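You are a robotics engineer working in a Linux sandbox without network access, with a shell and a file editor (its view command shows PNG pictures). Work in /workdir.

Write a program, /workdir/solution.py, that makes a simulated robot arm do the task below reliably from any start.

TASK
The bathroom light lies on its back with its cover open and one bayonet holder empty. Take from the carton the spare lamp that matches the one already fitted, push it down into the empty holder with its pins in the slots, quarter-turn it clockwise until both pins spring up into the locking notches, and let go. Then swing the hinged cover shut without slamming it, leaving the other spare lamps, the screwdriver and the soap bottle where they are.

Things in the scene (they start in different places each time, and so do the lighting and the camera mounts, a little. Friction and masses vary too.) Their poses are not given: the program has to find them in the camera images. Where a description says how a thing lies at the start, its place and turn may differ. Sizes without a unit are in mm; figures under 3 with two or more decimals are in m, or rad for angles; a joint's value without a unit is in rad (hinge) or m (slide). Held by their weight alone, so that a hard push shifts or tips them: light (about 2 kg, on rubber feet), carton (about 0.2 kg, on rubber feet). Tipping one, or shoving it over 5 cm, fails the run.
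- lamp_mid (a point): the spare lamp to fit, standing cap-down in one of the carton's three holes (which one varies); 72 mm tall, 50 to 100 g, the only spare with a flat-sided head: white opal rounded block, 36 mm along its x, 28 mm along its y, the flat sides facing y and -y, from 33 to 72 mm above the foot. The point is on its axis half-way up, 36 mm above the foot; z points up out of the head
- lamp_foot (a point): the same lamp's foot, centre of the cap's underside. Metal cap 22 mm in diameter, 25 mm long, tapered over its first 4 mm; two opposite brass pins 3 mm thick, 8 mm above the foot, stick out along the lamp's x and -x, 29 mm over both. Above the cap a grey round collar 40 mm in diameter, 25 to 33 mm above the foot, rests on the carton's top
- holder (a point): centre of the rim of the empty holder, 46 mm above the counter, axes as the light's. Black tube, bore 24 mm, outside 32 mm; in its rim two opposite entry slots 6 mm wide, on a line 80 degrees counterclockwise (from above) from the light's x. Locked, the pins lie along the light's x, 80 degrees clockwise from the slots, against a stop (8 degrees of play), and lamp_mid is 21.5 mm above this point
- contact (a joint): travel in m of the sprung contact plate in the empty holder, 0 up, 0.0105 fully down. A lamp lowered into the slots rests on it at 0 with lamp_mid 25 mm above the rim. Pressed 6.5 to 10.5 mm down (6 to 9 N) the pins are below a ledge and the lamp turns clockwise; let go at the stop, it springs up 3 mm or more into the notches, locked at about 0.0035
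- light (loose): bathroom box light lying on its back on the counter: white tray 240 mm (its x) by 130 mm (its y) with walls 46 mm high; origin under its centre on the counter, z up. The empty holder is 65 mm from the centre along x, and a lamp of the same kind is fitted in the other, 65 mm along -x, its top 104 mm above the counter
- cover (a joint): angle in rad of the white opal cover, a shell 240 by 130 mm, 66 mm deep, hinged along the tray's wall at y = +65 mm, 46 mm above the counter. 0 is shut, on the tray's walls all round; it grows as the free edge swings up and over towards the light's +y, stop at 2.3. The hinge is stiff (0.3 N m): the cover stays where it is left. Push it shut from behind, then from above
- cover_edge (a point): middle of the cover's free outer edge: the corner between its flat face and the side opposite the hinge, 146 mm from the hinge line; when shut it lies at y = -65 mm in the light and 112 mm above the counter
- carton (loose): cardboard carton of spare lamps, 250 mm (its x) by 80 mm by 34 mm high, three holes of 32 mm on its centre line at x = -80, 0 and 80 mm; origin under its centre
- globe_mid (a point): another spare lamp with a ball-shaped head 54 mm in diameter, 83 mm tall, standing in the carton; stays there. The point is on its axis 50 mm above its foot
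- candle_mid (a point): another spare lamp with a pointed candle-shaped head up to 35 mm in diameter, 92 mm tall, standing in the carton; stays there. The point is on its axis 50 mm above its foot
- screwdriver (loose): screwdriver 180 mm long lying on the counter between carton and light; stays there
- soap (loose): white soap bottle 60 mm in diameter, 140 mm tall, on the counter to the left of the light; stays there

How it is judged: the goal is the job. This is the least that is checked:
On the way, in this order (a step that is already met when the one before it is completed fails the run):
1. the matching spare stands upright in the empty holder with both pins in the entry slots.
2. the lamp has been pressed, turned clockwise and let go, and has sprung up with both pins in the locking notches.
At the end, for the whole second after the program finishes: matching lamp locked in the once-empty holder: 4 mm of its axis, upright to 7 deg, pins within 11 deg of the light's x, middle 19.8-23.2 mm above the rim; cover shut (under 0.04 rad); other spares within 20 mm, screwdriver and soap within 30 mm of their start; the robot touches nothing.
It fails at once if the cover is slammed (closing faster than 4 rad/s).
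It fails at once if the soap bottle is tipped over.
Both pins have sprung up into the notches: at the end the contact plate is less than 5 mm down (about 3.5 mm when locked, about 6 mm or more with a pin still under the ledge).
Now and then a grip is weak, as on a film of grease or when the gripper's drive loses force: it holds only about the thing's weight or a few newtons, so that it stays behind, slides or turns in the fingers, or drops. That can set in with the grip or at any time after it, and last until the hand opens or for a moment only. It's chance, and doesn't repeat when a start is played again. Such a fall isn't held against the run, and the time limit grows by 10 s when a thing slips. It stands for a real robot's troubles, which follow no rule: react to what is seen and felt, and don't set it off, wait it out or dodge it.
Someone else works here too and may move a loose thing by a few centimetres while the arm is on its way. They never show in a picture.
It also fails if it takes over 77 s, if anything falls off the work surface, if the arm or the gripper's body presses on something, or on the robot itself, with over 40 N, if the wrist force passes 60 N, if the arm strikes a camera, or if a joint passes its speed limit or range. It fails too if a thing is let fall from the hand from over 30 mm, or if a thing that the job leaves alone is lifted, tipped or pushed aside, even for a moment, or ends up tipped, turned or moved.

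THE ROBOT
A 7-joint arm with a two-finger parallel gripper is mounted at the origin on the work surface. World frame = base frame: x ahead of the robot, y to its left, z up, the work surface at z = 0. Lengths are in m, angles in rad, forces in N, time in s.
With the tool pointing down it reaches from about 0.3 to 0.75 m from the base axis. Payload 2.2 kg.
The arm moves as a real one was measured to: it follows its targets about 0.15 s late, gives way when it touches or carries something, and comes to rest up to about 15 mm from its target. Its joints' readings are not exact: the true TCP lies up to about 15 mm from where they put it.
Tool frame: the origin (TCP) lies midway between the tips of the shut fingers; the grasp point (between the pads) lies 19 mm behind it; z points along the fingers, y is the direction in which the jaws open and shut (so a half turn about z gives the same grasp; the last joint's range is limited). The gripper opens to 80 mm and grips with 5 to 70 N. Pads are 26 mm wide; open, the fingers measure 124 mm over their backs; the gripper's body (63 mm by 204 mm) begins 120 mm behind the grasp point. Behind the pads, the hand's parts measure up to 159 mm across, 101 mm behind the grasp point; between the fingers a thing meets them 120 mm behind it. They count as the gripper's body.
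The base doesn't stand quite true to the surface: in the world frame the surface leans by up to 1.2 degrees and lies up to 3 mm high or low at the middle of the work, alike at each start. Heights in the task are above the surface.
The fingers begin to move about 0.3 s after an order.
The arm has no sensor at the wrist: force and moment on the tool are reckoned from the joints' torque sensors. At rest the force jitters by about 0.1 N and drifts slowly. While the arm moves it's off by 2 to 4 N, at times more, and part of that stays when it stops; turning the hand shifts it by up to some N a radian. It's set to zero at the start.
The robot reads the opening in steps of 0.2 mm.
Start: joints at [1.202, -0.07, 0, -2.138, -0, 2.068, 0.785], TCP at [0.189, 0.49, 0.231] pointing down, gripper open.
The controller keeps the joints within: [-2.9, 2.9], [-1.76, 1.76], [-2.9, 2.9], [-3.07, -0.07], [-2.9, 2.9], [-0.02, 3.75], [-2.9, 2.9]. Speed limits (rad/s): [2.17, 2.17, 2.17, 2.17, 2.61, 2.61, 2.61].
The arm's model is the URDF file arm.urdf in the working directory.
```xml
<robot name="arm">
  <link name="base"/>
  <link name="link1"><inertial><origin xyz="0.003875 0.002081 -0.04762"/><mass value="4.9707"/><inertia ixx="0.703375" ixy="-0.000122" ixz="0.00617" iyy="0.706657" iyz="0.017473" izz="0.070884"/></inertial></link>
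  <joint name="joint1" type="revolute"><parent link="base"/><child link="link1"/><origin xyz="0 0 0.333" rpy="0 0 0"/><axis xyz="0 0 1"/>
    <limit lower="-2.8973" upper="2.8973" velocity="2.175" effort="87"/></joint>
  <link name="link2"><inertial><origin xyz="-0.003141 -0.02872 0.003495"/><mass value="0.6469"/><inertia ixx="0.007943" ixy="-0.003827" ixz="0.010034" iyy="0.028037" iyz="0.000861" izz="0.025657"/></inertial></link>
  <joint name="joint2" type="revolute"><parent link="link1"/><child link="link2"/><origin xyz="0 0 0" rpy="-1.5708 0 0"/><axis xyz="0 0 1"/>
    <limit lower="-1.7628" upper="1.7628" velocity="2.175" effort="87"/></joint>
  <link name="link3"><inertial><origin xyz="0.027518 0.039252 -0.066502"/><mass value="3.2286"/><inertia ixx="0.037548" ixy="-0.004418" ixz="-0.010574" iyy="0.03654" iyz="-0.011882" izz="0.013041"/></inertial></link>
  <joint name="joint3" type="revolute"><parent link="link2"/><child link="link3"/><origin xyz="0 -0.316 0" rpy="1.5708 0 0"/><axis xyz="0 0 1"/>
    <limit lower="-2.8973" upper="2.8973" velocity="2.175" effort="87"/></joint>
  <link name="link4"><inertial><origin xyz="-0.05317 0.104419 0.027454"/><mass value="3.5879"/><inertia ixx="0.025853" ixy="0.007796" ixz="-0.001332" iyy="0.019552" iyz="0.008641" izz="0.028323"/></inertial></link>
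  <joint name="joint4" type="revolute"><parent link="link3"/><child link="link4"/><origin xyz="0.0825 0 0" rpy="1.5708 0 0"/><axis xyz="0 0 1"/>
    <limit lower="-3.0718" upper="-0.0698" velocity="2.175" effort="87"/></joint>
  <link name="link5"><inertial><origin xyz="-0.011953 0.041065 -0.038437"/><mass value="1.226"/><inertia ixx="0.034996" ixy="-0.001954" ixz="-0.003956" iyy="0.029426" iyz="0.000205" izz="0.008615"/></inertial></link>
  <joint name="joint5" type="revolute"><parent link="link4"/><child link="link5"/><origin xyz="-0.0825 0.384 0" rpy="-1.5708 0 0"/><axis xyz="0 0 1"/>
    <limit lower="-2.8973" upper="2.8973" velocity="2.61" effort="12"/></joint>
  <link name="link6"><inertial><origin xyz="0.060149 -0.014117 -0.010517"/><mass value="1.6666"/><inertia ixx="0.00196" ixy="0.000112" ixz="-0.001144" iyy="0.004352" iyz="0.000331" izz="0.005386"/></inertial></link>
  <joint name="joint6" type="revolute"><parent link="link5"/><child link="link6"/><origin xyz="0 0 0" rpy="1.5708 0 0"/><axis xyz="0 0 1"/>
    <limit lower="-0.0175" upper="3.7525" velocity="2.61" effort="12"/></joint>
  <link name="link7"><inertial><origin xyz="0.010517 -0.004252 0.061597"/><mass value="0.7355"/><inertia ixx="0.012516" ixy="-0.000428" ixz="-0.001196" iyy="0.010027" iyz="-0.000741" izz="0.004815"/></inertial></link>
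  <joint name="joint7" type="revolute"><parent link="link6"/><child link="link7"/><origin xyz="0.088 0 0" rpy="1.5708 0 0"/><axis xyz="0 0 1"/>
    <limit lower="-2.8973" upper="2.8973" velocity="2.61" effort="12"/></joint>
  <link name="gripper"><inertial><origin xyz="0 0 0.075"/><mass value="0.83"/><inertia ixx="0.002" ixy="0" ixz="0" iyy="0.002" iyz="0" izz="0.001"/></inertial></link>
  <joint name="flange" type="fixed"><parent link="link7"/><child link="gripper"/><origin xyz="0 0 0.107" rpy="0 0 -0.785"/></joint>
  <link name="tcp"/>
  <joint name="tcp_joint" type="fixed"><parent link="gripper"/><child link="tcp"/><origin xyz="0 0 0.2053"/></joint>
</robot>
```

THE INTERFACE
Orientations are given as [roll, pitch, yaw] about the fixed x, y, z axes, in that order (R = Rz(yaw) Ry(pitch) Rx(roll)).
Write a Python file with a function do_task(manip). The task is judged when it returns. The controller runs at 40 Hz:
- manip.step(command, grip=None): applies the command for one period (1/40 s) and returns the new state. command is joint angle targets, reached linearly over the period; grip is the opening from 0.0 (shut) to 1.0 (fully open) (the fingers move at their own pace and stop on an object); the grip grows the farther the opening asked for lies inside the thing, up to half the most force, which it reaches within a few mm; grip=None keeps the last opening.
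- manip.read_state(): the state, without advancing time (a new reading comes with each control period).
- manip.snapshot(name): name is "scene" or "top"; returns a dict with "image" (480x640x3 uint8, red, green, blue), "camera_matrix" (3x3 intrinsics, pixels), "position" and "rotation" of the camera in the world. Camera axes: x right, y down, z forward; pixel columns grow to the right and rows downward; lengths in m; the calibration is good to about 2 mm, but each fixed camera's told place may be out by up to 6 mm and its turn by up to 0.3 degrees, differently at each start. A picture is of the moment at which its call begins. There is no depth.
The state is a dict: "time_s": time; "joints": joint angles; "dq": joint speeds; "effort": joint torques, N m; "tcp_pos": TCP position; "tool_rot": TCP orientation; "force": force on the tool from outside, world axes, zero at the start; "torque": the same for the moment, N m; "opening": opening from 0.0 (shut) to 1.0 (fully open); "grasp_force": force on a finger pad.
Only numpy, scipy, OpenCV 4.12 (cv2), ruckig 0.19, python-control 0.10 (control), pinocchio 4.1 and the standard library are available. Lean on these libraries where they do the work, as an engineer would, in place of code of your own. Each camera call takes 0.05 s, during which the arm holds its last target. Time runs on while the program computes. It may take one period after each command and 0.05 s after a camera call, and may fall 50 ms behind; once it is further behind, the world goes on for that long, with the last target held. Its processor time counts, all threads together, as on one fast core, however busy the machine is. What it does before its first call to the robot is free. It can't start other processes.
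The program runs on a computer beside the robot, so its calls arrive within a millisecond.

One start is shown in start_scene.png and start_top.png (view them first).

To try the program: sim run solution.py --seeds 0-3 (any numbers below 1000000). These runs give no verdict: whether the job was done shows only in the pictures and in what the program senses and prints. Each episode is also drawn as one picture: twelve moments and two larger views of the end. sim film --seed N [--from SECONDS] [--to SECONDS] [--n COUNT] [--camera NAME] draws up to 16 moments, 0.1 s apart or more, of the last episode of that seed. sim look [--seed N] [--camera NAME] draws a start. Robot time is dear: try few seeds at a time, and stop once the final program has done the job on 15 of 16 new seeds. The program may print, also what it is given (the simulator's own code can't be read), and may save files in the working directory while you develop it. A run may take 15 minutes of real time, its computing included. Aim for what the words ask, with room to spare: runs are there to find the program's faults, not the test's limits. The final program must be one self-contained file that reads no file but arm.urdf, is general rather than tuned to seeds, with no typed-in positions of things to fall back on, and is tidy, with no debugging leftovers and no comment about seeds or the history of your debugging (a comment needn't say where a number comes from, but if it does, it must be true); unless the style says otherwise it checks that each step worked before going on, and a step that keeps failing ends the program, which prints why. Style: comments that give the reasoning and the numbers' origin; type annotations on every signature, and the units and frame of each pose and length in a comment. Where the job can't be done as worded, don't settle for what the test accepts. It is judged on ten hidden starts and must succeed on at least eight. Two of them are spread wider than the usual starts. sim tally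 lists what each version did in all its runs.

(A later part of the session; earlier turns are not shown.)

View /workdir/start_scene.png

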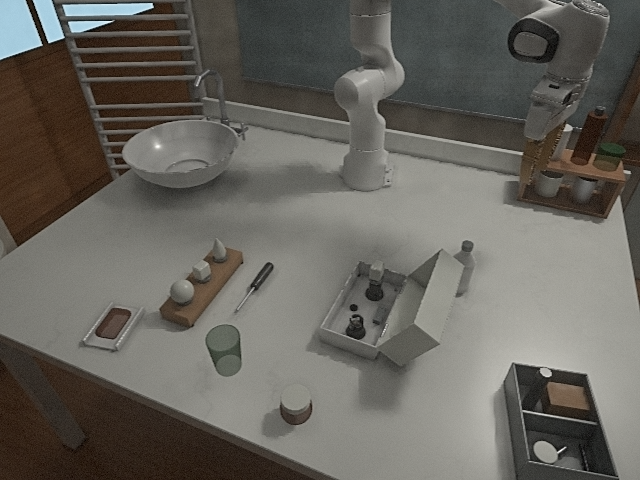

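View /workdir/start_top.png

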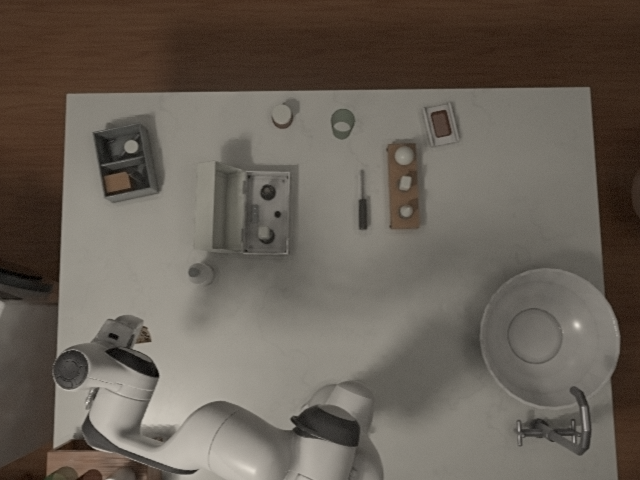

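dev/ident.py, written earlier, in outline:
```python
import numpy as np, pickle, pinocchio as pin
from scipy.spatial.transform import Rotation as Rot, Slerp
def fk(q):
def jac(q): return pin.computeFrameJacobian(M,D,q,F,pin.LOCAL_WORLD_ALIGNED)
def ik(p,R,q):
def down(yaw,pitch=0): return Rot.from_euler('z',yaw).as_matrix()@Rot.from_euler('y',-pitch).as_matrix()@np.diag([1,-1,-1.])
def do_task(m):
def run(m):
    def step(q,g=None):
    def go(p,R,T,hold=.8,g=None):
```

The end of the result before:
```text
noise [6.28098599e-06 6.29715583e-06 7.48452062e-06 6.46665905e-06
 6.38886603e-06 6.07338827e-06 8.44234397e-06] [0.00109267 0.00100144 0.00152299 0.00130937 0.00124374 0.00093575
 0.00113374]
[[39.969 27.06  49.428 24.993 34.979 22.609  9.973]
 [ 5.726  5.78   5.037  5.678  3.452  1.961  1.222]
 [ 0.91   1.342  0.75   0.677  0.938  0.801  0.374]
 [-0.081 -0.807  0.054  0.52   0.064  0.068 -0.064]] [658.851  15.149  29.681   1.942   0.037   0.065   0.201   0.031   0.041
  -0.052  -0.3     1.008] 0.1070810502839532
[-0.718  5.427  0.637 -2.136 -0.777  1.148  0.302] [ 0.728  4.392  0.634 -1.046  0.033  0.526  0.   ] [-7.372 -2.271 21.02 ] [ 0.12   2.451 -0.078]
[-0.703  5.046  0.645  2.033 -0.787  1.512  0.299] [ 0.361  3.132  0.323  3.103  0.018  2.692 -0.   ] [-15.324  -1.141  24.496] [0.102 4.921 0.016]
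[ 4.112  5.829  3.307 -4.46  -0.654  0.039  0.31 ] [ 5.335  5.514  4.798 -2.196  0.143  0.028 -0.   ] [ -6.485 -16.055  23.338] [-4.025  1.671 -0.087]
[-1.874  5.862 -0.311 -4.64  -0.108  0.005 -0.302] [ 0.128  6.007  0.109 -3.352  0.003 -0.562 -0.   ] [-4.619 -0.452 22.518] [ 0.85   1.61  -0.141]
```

```bash
cd /workdir; cat > dev/ctl.py <<'E'
import numpy as np, pinocchio as pin, itertools
import sys; sys.path.insert(0,'dev'); from ident import fk,jac,ik,down,M,D
KQ=np.array([40,30,50,25,35,25,10.]);DQ=np.array([5.7,5.8,5,5.6,3.4,2,1.2]);KX=np.r_[[680]*3,[15]*3];DX=np.r_[[30]*3,[2]*3]
FR=np.array([.91,1.34,.75,.68,.9,.78,.36]);B=np.array([-.08,-.95,.05,.68,.08,.08,-.05]);FG=M.getFrameId('gripper')
def KD(q):
    J=pin.computeFrameJacobian(M,D,q,FG,pin.LOCAL_WORLD_ALIGNED); return J.T@(KX[:,None]*J)+np.diag(KQ),J.T@(DX[:,None]*J)+np.diag(DQ)
class Sim:
    def __init__(s,q,seed):
        r=np.random.default_rng(seed); s.q=q.copy(); s.v=np.zeros(7); s.fr=FR*r.uniform(.75,1.25,7); s.b=B+r.normal(0,.15,7)*FR; s.buf=[q.copy()]*7; s.f=q.copy(); s.last=q.copy(); s.z=np.zeros(7)
    def step(s,qc):
        h=.005; K,Dm=KD(s.q); Mm=pin.crba(M,D,s.q); Mm=np.triu(Mm)+np.triu(Mm,1).T+.07*np.eye(7); A=Mm+h*Dm; 
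        for i in range(5):
            s.buf.append(s.last+(qc-s.last)*(i+1)/5); s.f+=(s.buf.pop(0)-s.f)*(1-np.exp(-h/.031))
            rhs=Mm@s.v+h*(K@(s.f-s.q)-s.b); v=s.v.copy()
            for it in range(8):
                for j in range(7):
                    r=rhs[j]-A[j]@v+A[j,j]*v[j]; v[j]=np.sign(r)*max(abs(r)-h*s.fr[j],0)/A[j,j]
            s.v=v; s.q=s.q+h*v
        s.last=qc.copy(); return s.q.copy()
def run(seed,P,plot=False):
    kf,e0,ki,es,v0,kp=P
    q=ik(np.array([.5,-.25,.25]),down(.2),np.array([0,-.07,0,-2.1,0,2.,.785])); sim=Sim(q,seed); H=[q.copy()]*5; I=B.copy(); qm=q.copy(); E=[];ph=[];vs=[]
    segs=[([.62,.05,.25],1.4,1.5,0,0),([.62,.05,.11],1.4,1.1,.6,1),([.623,.048,.11],1.42,.3,.5,2),([.623,.048,.09],1.42,1.2,.3,3),([.623,.048,.09],0,1.5,.4,4)]
    for p,yaw,T,hold,k in segs:
        p0,R0=fk(H[-1]); w=pin.log3(down(yaw)@R0.T); n=int(T*40)
        for i in range(1,n+1+int(hold*40)):
            u=min(i/n,1); u=u**3*(10-15*u+6*u*u); qr=ik(p0+u*(p-p0),pin.exp3(u*w)@R0,H[-1]); H.append(qr)
            v=(H[-1]-H[-2])*40; a=(H[-1]-2*H[-2]+H[-3])*1600; qd=.5*(H[-4]+H[-5]); e=qd-qm
            K,Dm=KD(qr); Mm=pin.crba(M,D,qr); Mm=np.triu(Mm)+np.triu(Mm,1).T
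            I+=ki*FR*np.clip(e/es,-1,1)*.025
            tau=Dm@v+Mm@a+I+kf*FR*np.clip(v/v0+e/e0,-1,1)
            qm=sim.step(qr+np.linalg.solve(K,tau)+kp*e)
            pd,Rd=fk(.5*(H[-3]+H[-4])); pm,Rm=fk(qm); E.append(np.r_[(pd-pm)*1e3,np.degrees(pin.log3(Rd@Rm.T))]); ph.append(k+.5*(i>n+hold*40-4))
    return np.array(E),np.array(ph)
def score(P):
    o=[]
    for s in range(4):
        E,ph=run(s,P); n=np.linalg.norm(E[:,:3],axis=1); l=np.linalg.norm(E[:,:2],axis=1); r=np.linalg.norm(E[:,3:],axis=1)
        o.append([n[ph<1].max(),n[ph==1.5].max(),n[ph==2.5].max(),l[ph//1==3].max(),r[ph//1==3].max(),n[ph//1==4].max()])
    return np.mean(o,0)
if __name__=='__main__':
    from multiprocessing import Pool
    r=np.random.default_rng(0); Ps=[(r.uniform(.6,1),10**r.uniform(-2.9,-1.7),10**r.uniform(-.3,.7),10**r.uniform(-3,-1.8),10**r.uniform(-2.7,-1.5),r.uniform(0,.8)) for i in range(160)]
    S=np.array(Pool(4).map(score,Ps)); np.set_printoptions(precision=4,suppress=True,linewidth=150)
    for i in np.argsort(S@[.1,1,1,2,1,.5])[:15]: print(np.array(Ps[i]),S[i].round(2))
E
time OMP_NUM_THREADS=1 python3 dev/ctl.py
```

```text
[0.6379 0.0013 1.0542 0.0154 0.0041 0.6646] [3.47 0.63 0.39 0.85 0.17 0.91]
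[0.9801 0.0014 0.5836 0.0011 0.0126 0.1762] [2.86 0.66 0.58 0.76 0.25 1.22]
[0.8993 0.0016 1.3362 0.003  0.0035 0.7503] [3.65 0.36 0.47 1.04 0.17 0.95]
[0.9552 0.0023 0.6677 0.0022 0.0101 0.4433] [2.88 0.55 0.45 0.98 0.26 0.85]
[0.604  0.0035 0.6007 0.0061 0.0043 0.5621] [3.76 0.77 0.58 0.86 0.11 0.93]
[0.6709 0.0037 0.5793 0.0074 0.0025 0.3161] [3.27 0.98 0.61 0.81 0.2  1.06]
[0.7618 0.0022 0.6177 0.005  0.0046 0.5376] [3.05 0.71 0.4  1.11 0.22 0.91]
[0.9418 0.0018 1.6475 0.003  0.0177 0.372 ] [3.12 0.35 0.44 1.28 0.19 1.06]
[0.9636 0.0029 1.3457 0.0048 0.0053 0.3652] [2.94 0.65 0.57 1.12 0.17 1.17]
[0.6546 0.003  2.6057 0.0121 0.0051 0.1912] [3.29 0.96 0.41 1.03 0.15 1.24]
[0.9036 0.0016 1.2008 0.0025 0.0096 0.5224] [2.98 0.39 0.58 1.29 0.25 0.99]
[0.9099 0.0022 0.9901 0.0052 0.0053 0.589 ] [3.16 0.65 0.54 1.23 0.22 0.9 ]
[0.6572 0.0013 1.3611 0.0082 0.0109 0.2593] [3.12 0.59 0.62 1.21 0.31 1.45]
[0.8462 0.0036 4.9798 0.015  0.0133 0.5204] [3.58 0.25 0.74 1.46 0.31 0.85]
[0.9775 0.0022 1.6299 0.0011 0.0031 0.7067] [3.66 0.47 0.9  1.24 0.19 1.18]

real	0m39.853s
user	2m37.199s
sys	0m0.115s
```

```bash
cd /workdir; cat > dev/z3.py <<'E'
import sys; sys.path.insert(0,'dev'); from ident import *; import cv2
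log,shots,marks=pickle.load(open('data/ident.pkl','rb'))
def proj(c,p):
    x=(p-c['position'])@Rot.from_euler('xyz',c['rotation']).as_matrix(); x=x@c['camera_matrix'].T; return x[...,:2]/x[...,2:]
def crop(im,u,h,k): return cv2.resize(np.clip(cv2.getRectSubPix(im.astype(np.uint8),(2*h,2*h),(int(u[0])+.5,int(u[1])+.5))*1.7,0,255).astype(np.uint8),None,fx=k,fy=k,interpolation=cv2.INTER_CUBIC)
ims=[]
for i,c in ((3,2),(7,2),(6,2),(3,1),(16,1)):
    s=shots[i][0]; p,R=fk(s['joints']); ims.append(crop(shots[i][c]['image'],proj(shots[i][c],p-R[:,2]*.39),36,5))
rows=[np.hstack(ims)]
for cam,L in (('scene',((1,(286,318)),(2,(345,291)),(5,(288,328)),(9,(302,330)),(1,(295,272)))),('top',((1,(315,183)),(2,(288,213)),(5,(312,167)),(9,(299,177)),(1,(326,224))))):
    rows.append(np.hstack([crop(np.mean([x['image'] for x in pickle.load(open(f'data/s{s}.pkl','rb'))[cam]],0),u,18,10) for s,u in L]))
cv2.imwrite('pics/z.png',np.vstack(rows)[...,::-1])
E
python3 dev/z3.py
```

View /workdir/pics/z.png

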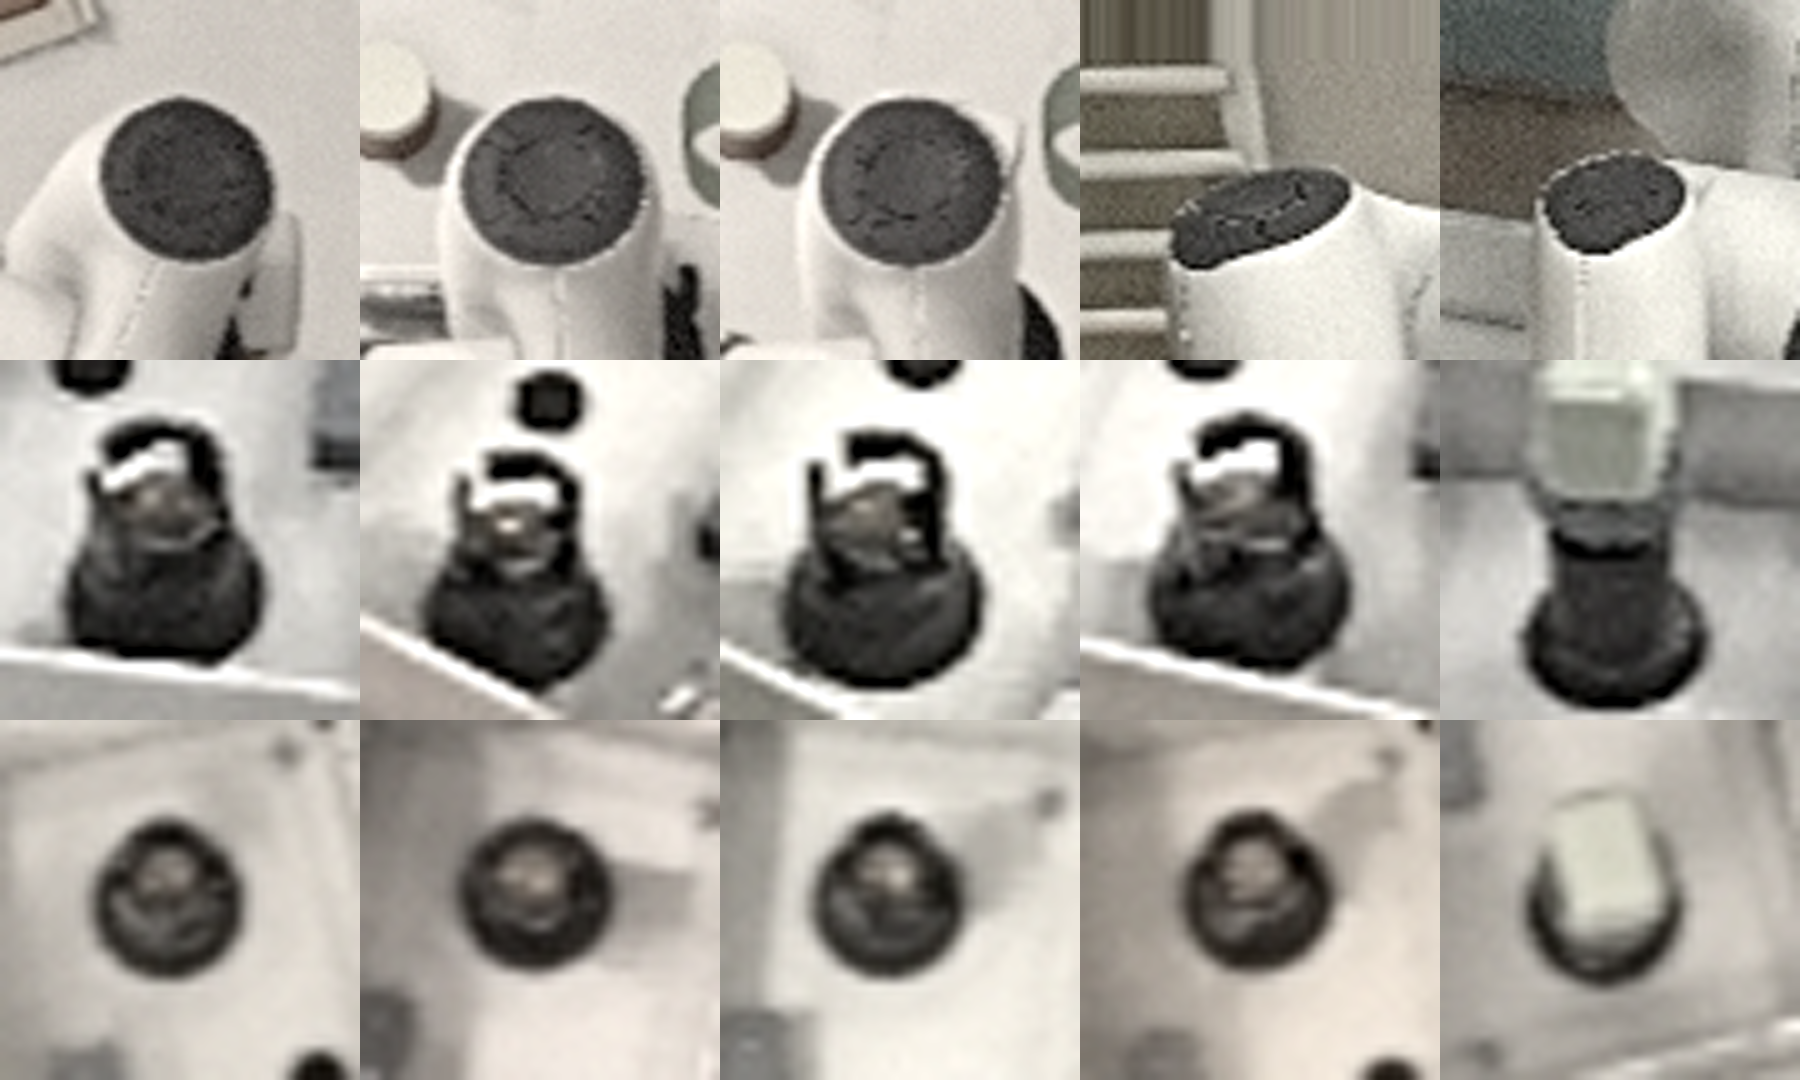

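```bash
mkdir -p /workdir/src; cd /workdir; cat > src/a_head.py <<'E'
"""Fit the matching spare lamp into the bathroom light's empty bayonet holder and shut the cover.

The cap has 1 mm of clearance in the holder, while the cameras' told places and the arm's joint readings are each
out by several times that. So one Kalman filter (World) estimates those errors together with the places of the
things, by fitting the outlines of simple solids to edges in both cameras. The hand and its goal are seen by the
same cameras, so what error remains is common to both. Touch does the last millimetre.

Units are m, rad, s and N, and pixels where a comment says px. Poses are in the world (base) frame unless a comment
names another frame. Sizes come from the task's description unless they are marked as measured.
"""
from __future__ import annotations

import itertools
from collections import deque
from dataclasses import dataclass
from typing import Any, Callable, Iterator, Sequence

import cv2
import numpy as np
import pinocchio as pin
import ruckig
from scipy.spatial import ConvexHull

Array = np.ndarray
Pose = pin.SE3
MM = 1e-3
DEG = np.pi / 180
X, Y, Z = np.eye(3)


class Failure(Exception):
    """A step that cannot be done; it ends the program."""


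def pose(position: Sequence[float] = (0, 0, 0), turn: Sequence[float] = (0, 0, 0)) -> Pose:
    """A pose from a position (m) and a rotation vector (rad), both in the parent frame."""
    return Pose(pin.exp3(np.asarray(turn, float)), np.asarray(position, float))


def apply(frame: Pose, points: Array) -> Array:
    """Points (m) given in a frame, expressed in its parent."""
    return points @ frame.rotation.T + frame.translation


def yaw_of(frame: Pose) -> float:
    """Heading (rad) of a frame's x axis, counterclockwise from its parent's x."""
    return float(np.arctan2(frame.rotation[1, 0], frame.rotation[0, 0]))


def wrap(angle: float, period: float = 2 * np.pi) -> float:
    """The equivalent angle (rad) nearest to zero."""
    return (angle + period / 2) % period - period / 2


# ---------------------------------------------------------------------------------------------- kinematics

MODEL = pin.buildModelFromUrdf("arm.urdf")
DATA = MODEL.createData()
TCP, FLANGE, WRIST = (MODEL.getFrameId(name) for name in ("tcp", "gripper", "link6"))
FLIP = pose(turn=np.pi * X)  # tool pointing down, its x along its parent's x


def forward(joints: Array, link: int = TCP) -> Pose:
    """World pose of a link at the given joint angles (rad)."""
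    pin.framesForwardKinematics(MODEL, DATA, joints)
    return DATA.oMf[link].copy()


def jacobian(joints: Array, link: int = TCP) -> Array:
    """Velocity of a link (m/s, rad/s, world axes) per joint speed."""
    return pin.computeFrameJacobian(MODEL, DATA, joints, link, pin.LOCAL_WORLD_ALIGNED)


def difference(goal: Pose, start: Pose) -> Array:
    """Shift (m) and rotation vector (rad), in world axes, that take one pose to the other."""
    return np.concatenate([goal.translation - start.translation, pin.log3(goal.rotation @ start.rotation.T)])


def inverse(goal: Pose, joints: Array) -> Array:
    """Joint angles near the given ones that put the TCP at a world pose. Joint 3 is left alone."""
    joints, free = joints.copy(), [0, 1, 3, 4, 5, 6]
    for _ in range(20):
        error = difference(goal, forward(joints))
        if np.abs(error).max() < 1e-6:
            return joints
        joints[free] += np.clip(np.linalg.solve(jacobian(joints)[:, free], error), -0.4, 0.4)
    raise Failure(f"the point {goal.translation.round(3)} is out of reach")


E
cat > src/b_shapes.py <<'E'
# ---------------------------------------------------------------------------------------------- shapes

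# How a solid's outline shows: as a rise, going inwards, of a mix of red, green and blue. EITHER is for white on
# white, where the lighting decides which side is brighter.
DARK, WARM, PALE, EITHER = "dark", "warm", "pale", "either"
MIXES = {DARK: (-0.3, -0.45, -0.25), WARM: (0.7, 0.0, -1.0), PALE: (-0.5, 0.0, 1.0), EITHER: (0.3, 0.45, 0.25)}


class Solid:
    """A convex part of a body. Without a tone it only hides what lies behind it."""

    def __init__(self, corners: Array, tone: str | None = None) -> None:
        """The corners are in mm in the body's frame; they are kept in m."""
        hull = ConvexHull(corners * MM)
        self.corners = hull.points[hull.vertices]
        self.planes = np.unique(hull.equations.round(6), axis=0)
        self.centre = self.corners.mean(axis=0)
        self.radius = np.linalg.norm(self.corners - self.centre, axis=1).max()
        self.tone = tone


def box(xs: Sequence[float], ys: Sequence[float], zs: Sequence[float]) -> Array:
    """Corners of a box with the given extents."""
    return np.array(list(itertools.product(xs, ys, zs)), float)


def turned(profile: Sequence[tuple[float, float]], x: float = 0, y: float = 0) -> Array:
    """Corners of a body of revolution about an upright axis at (x, y), from (radius, height) pairs."""
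    angles = np.linspace(0, 2 * np.pi, 24, endpoint=False)
    return np.array([(x + r * np.cos(a), y + r * np.sin(a), z) for r, z in profile for a in angles])


def walls(xs: Sequence[float], ys: Sequence[float], zs: Sequence[float]) -> list[Array]:
    """The four upright walls of a box, as sheets 2 mm thick."""
    return [box((xs[0], xs[0] + 2), ys, zs), box((xs[1] - 2, xs[1]), ys, zs),
            box(xs, (ys[0], ys[0] + 2), zs), box(xs, (ys[1] - 2, ys[1]), zs)]


def make_shapes(d):
    # Lamps, in mm above the foot.
    head = np.vstack([box((-18, 18), (-14+d['hr'], 14-d['hr']), (33, 72-d['hr'])), box((-18+d['hr'], 18-d['hr']), (-14, 14), (33, 72-d['hr'])), box((-18+d['hr'], 18-d['hr']), (-14+d['hr'], 14-d['hr']), (33, 72))])
    collar = turned([(20, 25), (20, 33)])
    cap = turned([(8, 0), (11, 4), (11, 25)])
    globe = turned([(27 * np.sin(a), 56 - 27 * np.cos(a)) for a in np.linspace(0.3, np.pi - 0.15, 8)])
    candle = turned([(12, 33), (17.5, d['c0']), (d['c1'], d['c2']), (d['c3'], 92)])
    finger = np.array([(x, y, z) for x in (-d['fw'], d['fw']) for y, z in
              [(d['f0'], d['ft']), (d['f1'], d['ft']), (d['f2'], -30), (d['f3'], -60), (d['f4'], -90), (d['f5'], d['fb']), (d['f0'], d['fb'])]])
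    a = np.linspace(0, 2*np.pi, 24, endpoint=False)
    cx, cy = d['wa']*np.cos(a), d['wb']*np.sin(a)
    disc = np.vstack([np.c_[d['wx']+cx, d['wy']+cx*d['wt']+h, cy] for h in (0, -1)])
    flange = [(d['fr'], d['fz0']), (d['fr'], d['fz1'])]
    tube = [(d['tr'], d['fz1']), (d['tr'], d['tz'])]
    return {
        "light": [Solid(turned(p, x), DARK) for x in (65, -65) for p in (flange, tube)]
        + [Solid(turned([(d['gr'], d['fz0']), (d['gr'], d['gz'])], 0, d['gy']), DARK)]
        + [Solid(wall, EITHER) for wall in walls((-120, 120), (-65, 65), (d['wz'], 46))]
        + [Solid(part + (-65, 0, 31.5)) for part in (head, collar)],
        "cover": [Solid(sheet, EITHER) for sheet in
                  walls((-120, 120), (-130, 0), (0, 66)) + [box((-120, 120), (-130, 0), (64, 66))]],
        "carton": [Solid(box((-d['cx'], d['cx']), (-d['cy'], d['cy']), (d['cz'], 34)), WARM)],
        "spare": [Solid(head, PALE), Solid(collar)],
        "globe": [Solid(globe, PALE), Solid(collar)],
        "candle": [Solid(candle, PALE), Solid(collar)],
        "held": [Solid(head, EITHER), Solid(collar, DARK), Solid(cap)],
        "left": [Solid(finger, WARM)],
        "right": [Solid(finger, WARM)],
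        "hand": [Solid(box((-32, 32), (-102, 102), (-205, -139))), Solid(turned([(45, -205), (45, -345)]))],
        "wrist": [Solid(disc, DARK)],
    }

DIMS = dict(hr=2.5, c0=46, c1=14, c2=62, c3=2, fw=13, f0=0, ft=0, f1=1.5, f2=17, f3=29, f4=37, f5=39.5, fb=-122,
            wa=38, wb=40, wx=85, wy=70, wt=-0.35, fr=22, fz0=6, fz1=12, tr=16, tz=46, gr=9, gz=8, gy=-35, wz=3, cx=125, cy=40, cz=3)
SHAPES = make_shapes(DIMS)


E
cat > src/c_vision.py <<'E'
# ---------------------------------------------------------------------------------------------- pictures

class Picture:
    """One camera's view, with the arm's readings at that moment."""

    def __init__(self, camera: str, shots: Sequence[dict], state: dict) -> None:
        self.camera = camera
        self.matrix = np.asarray(shots[0]["camera_matrix"])
        self.told = Pose(pin.rpy.rpyToMatrix(np.asarray(shots[0]["rotation"])), np.asarray(shots[0]["position"]))
        self.joints = np.asarray(state["joints"])
        self.gap = state["opening"] * 80 * MM
        image = sum(shot["image"].astype(np.float32) for shot in shots)
        # The grey counter fills most of the middle of both views: scaling it to 1 removes the lighting's level and tint.
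        self.image = cv2.transform(image, np.diag(1 / np.median(image[140:340:4, 160:480:4], axis=(0, 1))))
        self._layers: dict[str, Array] = {}

    def layer(self, tone: str) -> Array:
        """The tone's gradient along the columns and rows, in counter brightnesses per px."""
        if tone not in self._layers:
            mix = cv2.GaussianBlur(cv2.transform(self.image, np.array([MIXES[tone]])), (3, 3), 0.6)
            self._layers[tone] = cv2.merge([cv2.Scharr(mix, -1, *order, scale=1 / 32) for order in ((1, 0), (0, 1))])
        return self._layers[tone]

    def project(self, points: Array) -> Array:
        """Pixels of points (m) in the camera's frame."""
        return (points @ self.matrix.T)[:, :2] / points[:, 2:]

    def contrast(self, tone: str, pixels: Array, normals: Array) -> Array:
        """The tone's rise (per px) against n outward normals, at n by m pixels."""
        gradient = cv2.remap(self.layer(tone), pixels.astype(np.float32), None, cv2.INTER_LINEAR)
        rise = -(gradient[..., 0] * normals[:, :1] + gradient[..., 1] * normals[:, 1:])
        return np.abs(rise) if tone == EITHER else rise


@dataclass
class Outline:
    """Visible points on the silhouettes of one body's solids of one tone."""
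    picture: Picture
    body: str
    tone: str
    points: Array   # m, in the body's frame
    normals: Array  # outward unit vectors in the image


def silhouette(picture: Picture, solid: Solid, view: Pose) -> tuple[Array, Array]:
    """Points (m, body frame) every 2 px round a solid, and their normals; view is the body in the camera's frame."""
    pixels = picture.project(apply(view, solid.corners))
    loop = cv2.convexHull(pixels.astype(np.float32), returnPoints=False)[:, 0]
    loop = np.append(loop, loop[0])
    sides = np.diff(pixels[loop], axis=0)
    lengths = np.linalg.norm(sides, axis=1)
    ends = np.cumsum(lengths)
    along = np.arange(1.0, ends[-1], 2.0)
    side = np.searchsorted(ends, along)
    share = ((ends[side] - along) / lengths[side])[:, None]
    points = share * solid.corners[loop[side]] + (1 - share) * solid.corners[loop[side + 1]]
    return points, sides[side, ::-1] * (1, -1) / lengths[side, None]


def entry(solid: Solid, view: Pose, rays: Array) -> Array:
    """Distance (m) at which unit rays from the camera, in its frame, meet a solid; infinite for a miss."""
    centre = view.act(solid.centre)
    near = (rays @ centre) ** 2 > centre @ centre - solid.radius ** 2
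    distance = np.full(len(rays), np.inf)
    if near.any():
        normals = solid.planes[:, :3] @ view.rotation.T
        rate = rays[near] @ normals.T + 1e-12
        crossing = (normals @ view.translation - solid.planes[:, 3]) / rate
        first = np.where(rate < 0, crossing, -np.inf).max(axis=1)
        distance[near] = np.where(first < np.where(rate > 0, crossing, np.inf).min(axis=1), first, np.inf)
    return distance


# ---------------------------------------------------------------------------------------------- the estimate

# What World estimates, with the standard deviation before any picture: about half of the stated bounds for the
# cameras, the joints and the surface; loose for the things, which get a first guess from a search.
UNKNOWNS = {
    "scene": [3.5 * MM] * 3 + [0.17 * DEG] * 3,  # shift and turn of the camera from its told pose
    "top": [3.5 * MM] * 3 + [0.17 * DEG] * 3,
    "joints": [0.005] * 7,                       # true angles less the readings
    "surface": [2 * MM, 0.7 * DEG, 0.7 * DEG],   # height at the middle of the work, slopes along x and y
    "light": [20 * MM, 20 * MM, 5 * DEG],        # x, y, yaw
    "cover": [0.1],                              # hinge angle
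    "carton": [20 * MM, 20 * MM, 5 * DEG],
    "spare": [3 * MM, 3 * MM, 10 * DEG],         # x, y, yaw in the carton's frame
    "held": [2 * MM, 2 * MM, 2 * DEG],           # the lamp in the hand: see World.frame
}
_ENDS = np.cumsum([len(spread) for spread in UNKNOWNS.values()])
PART = {name: slice(end - len(spread), end) for (name, spread), end in zip(UNKNOWNS.items(), _ENDS)}
DEPENDS = {"light": ("surface", "light"), "cover": ("surface", "light", "cover"), "carton": ("surface", "carton"),
           "spare": ("surface", "carton", "spare"), "held": ("joints", "held"),
           "left": ("joints",), "right": ("joints",), "wrist": ("joints",)}
HAND = ("left", "right", "wrist")

WORK_MIDDLE = np.array([0.5, 0.0])  # x, y of the middle of the arm's reach
HOLES = (-80 * MM, 0.0, 80 * MM)    # along the carton's x
SPARE_FOOT = 9 * MM                 # above the counter: the collar, 25 mm up the lamp, rests on the 34 mm carton
HINGE = np.array([0, 65, 46]) * MM  # in the light's frame
HOLDER = np.array([65, 0, 46]) * MM
CLEAR_EDGE = 0.05                   # contrast per px that counts fully as an edge, about 5 times the noise


class World:
    """The estimate of where everything is, and of the cameras' and joints' errors."""

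    def __init__(self) -> None:
        self.mean = np.zeros(_ENDS[-1])
        self.covariance = np.diag(np.concatenate(list(UNKNOWNS.values())) ** 2)
        self.bodies = {"left", "right", "hand", "wrist"}  # those that have been found
        self.holes: dict[str, float] = {}                 # x (m) in the carton's frame of the other two spares

    def __getitem__(self, name: str) -> Array:
        return self.mean[PART[name]]

    def reset(self, name: str, value: Sequence[float], spread: Sequence[float] | None = None) -> None:
        """Start one part of the estimate afresh."""
        part = PART[name]
        self.mean[part] = value
        self.covariance[part] = self.covariance[:, part] = 0
        self.covariance[part, part] = np.diag(np.square(UNKNOWNS[name] if spread is None else spread))

    def loosen(self, name: str, spread: Sequence[float]) -> None:
        """Allow for a change of this size since the last picture."""
        self.covariance[PART[name], PART[name]] += np.diag(np.square(spread))

    def on_surface(self, x: float, y: float, yaw: float = 0.0) -> Pose:
        """World pose of a thing that stands on the counter."""
        height, along_x, along_y = self["surface"]
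        z = height + along_x * (x - WORK_MIDDLE[0]) + along_y * (y - WORK_MIDDLE[1])
        return pose((x, y, z), (along_y, -along_x, 0)) * pose(turn=yaw * Z)

    def in_hand(self) -> Pose:
        """The held lamp's foot in the tool's frame. The jaws fix all but a slide along x and z and a swing about y."""
        x, z, swing = self["held"]
        return pose((x, 0, z), swing * Y) * FLIP

    def frame(self, body: str, picture: Picture | None = None) -> Pose:
        """World pose of a body; for those on the arm, at the moment of a picture."""
        if body in ("light", "carton"):
            return self.on_surface(*self[body])
        if body == "cover":
            return self.frame("light") * pose(HINGE, -self["cover"][0] * X)
        if body == "spare":
            x, y, yaw = self["spare"]
            return self.frame("carton") * pose((x, y, SPARE_FOOT), yaw * Z)
        if body in self.holes:
            return self.frame("carton") * pose((self.holes[body], 0, SPARE_FOOT))
        link = forward(picture.joints + self["joints"], WRIST if body == "wrist" else TCP)
        if body == "held":
            return link * self.in_hand()
        if body in ("left", "right"):
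            return link * pose(turn=np.pi * (body == "right") * Z) * pose(picture.gap / 2 * Y)
        return link

    def camera(self, picture: Picture) -> Pose:
        """Corrected world pose of a picture's camera."""
        error = self[picture.camera]
        return Pose(pin.exp3(error[3:]) @ picture.told.rotation, picture.told.translation + error[:3])

    def view(self, body: str, picture: Picture) -> Pose:
        """A body's pose in the camera's frame."""
        return self.camera(picture).actInv(self.frame(body, picture))

    def pixels(self, outline: Outline) -> Array:
        """Where the estimate puts an outline (px)."""
        return outline.picture.project(apply(self.view(outline.body, outline.picture), outline.points))

    def back_project(self, picture: Picture, pixels: Array, height: float) -> Array:
        """World x, y of pixels that show points at a height (m)."""
        camera = self.camera(picture)
        rays = np.c_[pixels, np.ones(len(pixels))] @ np.linalg.inv(picture.matrix).T @ camera.rotation.T
        return (camera.translation + rays * (height - camera.translation[2]) / rays[:, 2:])[:, :2]

    def outlines(self, picture: Picture, bodies: Sequence[str]) -> list[Outline]:
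        """The bodies' outlines, less what is hidden or lies against a solid of the same tone."""
        views = {body: self.view(body, picture) for body in self.bodies.union(bodies)}
        found = []
        for body in bodies:
            for tone in sorted({solid.tone for solid in SHAPES[body] if solid.tone}):
                parts = [silhouette(picture, solid, views[body]) for solid in SHAPES[body] if solid.tone == tone]
                points, normals = (np.vstack(column) for column in zip(*parts))
                rays = apply(views[body], points)
                rays[:, :2] += 1.5 * normals * rays[:, 2:] / picture.matrix[0, 0]  # just outside: 1.5 px
                distance = np.linalg.norm(rays, axis=1)
                rays /= distance[:, None]
                pixels = picture.project(rays)
                seen = np.all((pixels > 4) & (pixels < (635, 475)), axis=1)
                for other, view in views.items():
                    for solid in SHAPES[other]:
                        merges = solid.tone == tone != EITHER
                        seen &= entry(solid, view, rays) >= (np.inf if merges else distance - 2 * MM)
                if seen.sum() >= 6:
                    found.append(Outline(picture, body, tone, points[seen], normals[seen]))
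        return found

    def support(self, outlines: Sequence[Outline], reach: int = 0) -> tuple[float, Array]:
        """The share (0 to 1) of the outlines that lies on edges, at the best shift (px) of up to reach px."""
        shifts = np.mgrid[-reach:reach + 1, -reach:reach + 1].reshape(2, -1).T.astype(np.float32)
        total, count = np.zeros(len(shifts)), 1e-9
        for outline in outlines:
            # White edges are many, but easily mistaken for shadows: in a wide search every fourth will do.
            some = slice(None, None, 4 if outline.tone == EITHER and reach > 3 else 1)
            pixels = self.pixels(outline)[some, None].astype(np.float32) + shifts
            rise = outline.picture.contrast(outline.tone, pixels, outline.normals[some].astype(np.float32))
            total += np.tanh(rise / (1.5 * CLEAR_EDGE)).sum(axis=0)
            count += len(rise)
        return float(total.max() / count), shifts[total.argmax()]

    def sensitivity(self, outline: Outline) -> Array:
        """How far each point of an outline moves along its normal (px) per unit of each unknown."""
        rows, before = np.zeros((len(outline.points), len(self.mean))), self.pixels(outline)
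        for name in (outline.picture.camera, *DEPENDS[outline.body]):
            for i in range(PART[name].start, PART[name].stop):
                self.mean[i] += 1e-5
                rows[:, i] = np.sum((self.pixels(outline) - before) * outline.normals, axis=1) / 1e-5
                self.mean[i] -= 1e-5
        return rows

    def fit(self, pictures: Sequence[Picture], bodies: Sequence[str], reach: int = 0) -> float:
        """Update the estimate from the bodies' edges (an iterated Kalman step) and return their support.

        With reach > 0 the outlines in each picture are first shifted as a whole by up to that many px.
        """
        prior, information = self.mean.copy(), np.linalg.inv(self.covariance)
        for turn, window in enumerate((3.0, 2.0, 2.0, 1.5, 1.5)):  # px searched to each side of an outline
            if turn in (0, 2):  # what is visible, and the sensitivities, change little after the first steps
                groups = [self.outlines(picture, bodies) for picture in pictures]
                outlines = [outline for group in groups for outline in group]
                rows = [self.sensitivity(outline) for outline in outlines]
            shifts = []
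            for group in groups:
                shifts += [self.support(group, reach)[1] if turn == 0 and reach else np.zeros(2)] * len(group)
            normal, pull = information.copy(), information @ (prior - self.mean)
            for outline, row, shift in zip(outlines, rows, shifts):
                pixels = self.pixels(outline)
                offsets, weights = find_edges(outline, pixels + shift, window)
                # A model's faults are shared by all its points, so they don't average out: give each outline its
                # own small shift (0.15 px) and distortion (0.7 %), and eliminate these.
                spread = np.c_[np.full(len(pixels), 0.15), 0.007 * (pixels - pixels.mean(axis=0))]
                faults = (outline.normals[:, :, None] * spread[:, None]).reshape(len(pixels), 6)
                weighted = weights[:, None] * row
                weighted -= weights[:, None] * faults @ np.linalg.solve(
                    np.eye(6) + faults.T @ (weights[:, None] * faults), faults.T @ weighted)
                normal += row.T @ weighted
                pull += weighted.T @ (offsets + outline.normals @ shift)
            self.mean += np.linalg.solve(normal, pull)
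        self.covariance = np.linalg.inv((normal + normal.T) / 2)
        return self.support([outline for outline in outlines if outline.tone != EITHER] or outlines)[0]


def find_edges(outline: Outline, pixels: Array, window: float) -> tuple[Array, Array]:
    """Offset (px) along each normal to the strongest edge within the window, and its weight (1/px^2)."""
    steps = np.arange(-window - 0.5, window + 0.6, 0.5)
    rise = outline.picture.contrast(outline.tone, pixels[:, None] + steps[:, None] * outline.normals[:, None],
                                    outline.normals)
    best, each = rise[:, 1:-1].argmax(axis=1) + 1, np.arange(len(rise))
    before, peak, after = (rise[each, best + i] for i in (-1, 0, 1))
    is_peak = (peak >= before) & (peak >= after)
    offsets = steps[best] + is_peak * 0.25 * (after - before) / np.maximum(2 * peak - before - after, 1e-6)
    noise = 1.2 if outline.tone == EITHER else 0.5  # px
    strength = np.clip(peak / CLEAR_EDGE, 0, 1) ** 2
    return offsets, is_peak * strength / (1 + (offsets / (0.4 * window)) ** 2) / noise ** 2


# ---------------------------------------------------------------------------------------------- finding things

def blobs(world: World, top: Picture, mask: Array, height: float) -> Iterator[tuple[Array, Array, float]]:
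    """For each patch within the arm's reach, taken to lie at a height (m): its bounding rectangle's world centre,
    its long and short side (m) and the heading of the long side."""
    for contour in cv2.findContours(mask.astype(np.uint8), cv2.RETR_LIST, cv2.CHAIN_APPROX_SIMPLE)[0]:
        if cv2.contourArea(contour) > 20:
            centre, sides, angle = cv2.minAreaRect(world.back_project(top, contour[:, 0], height).astype(np.float32))
            if centre[0] > 0.1 and 0.25 < np.hypot(*centre) < 0.85:
                yield np.array(centre), np.sort(sides)[::-1], (angle + 90 * (sides[1] > sides[0])) * DEG


def choose(world: World, name: str, values: Sequence[Sequence[float]], score: Callable[[], float]) -> float:
    """Set one part of the estimate to the value with the highest score, and return that score."""
    scores = []
    for value in values:
        world[name][:] = value
        scores.append(score())
    world[name][:] = values[int(np.argmax(scores))]
    return max(scores)


def find_cover(world: World, pictures: Sequence[Picture]) -> None:
    """Find the cover's angle, over the hinge's whole range."""
    world.bodies.add("cover")
    world.reset("cover", [0])

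    def score() -> float:
        return world.support([line for picture in pictures for line in world.outlines(picture, ["cover"])], 1)[0]

    choose(world, "cover", np.arange(0, 2.35, 0.05)[:, None], score)
    world.fit(pictures, ["cover"])


def find_light(world: World, scene: Picture, top: Picture) -> None:
    """Find the light from above: the empty holder is a dark disc, and the rest must fit round it."""
    dark = cv2.GaussianBlur(top.image.mean(axis=2), (0, 0), 1.0) < 0.55
    guesses = []
    for centre, sides, _ in blobs(world, top, dark, 0.015):
        if sides[0] < 70 * MM and sides[1] > 30 * MM:
            world.reset("light", (*centre, 0))
            outlines = [line for line in world.outlines(top, ["light"]) if line.tone == DARK]
            for yaw in np.arange(-180, 180, 4) * DEG:
                world["light"][:] = (*(centre - HOLDER[0] * np.array([np.cos(yaw), np.sin(yaw)])), yaw)
                for line in outlines:  # seen from above, the normals turn with the light
                    line.normals = base[:] if False else line.normals
                guesses.append(world["light"].copy())
E
echo
```

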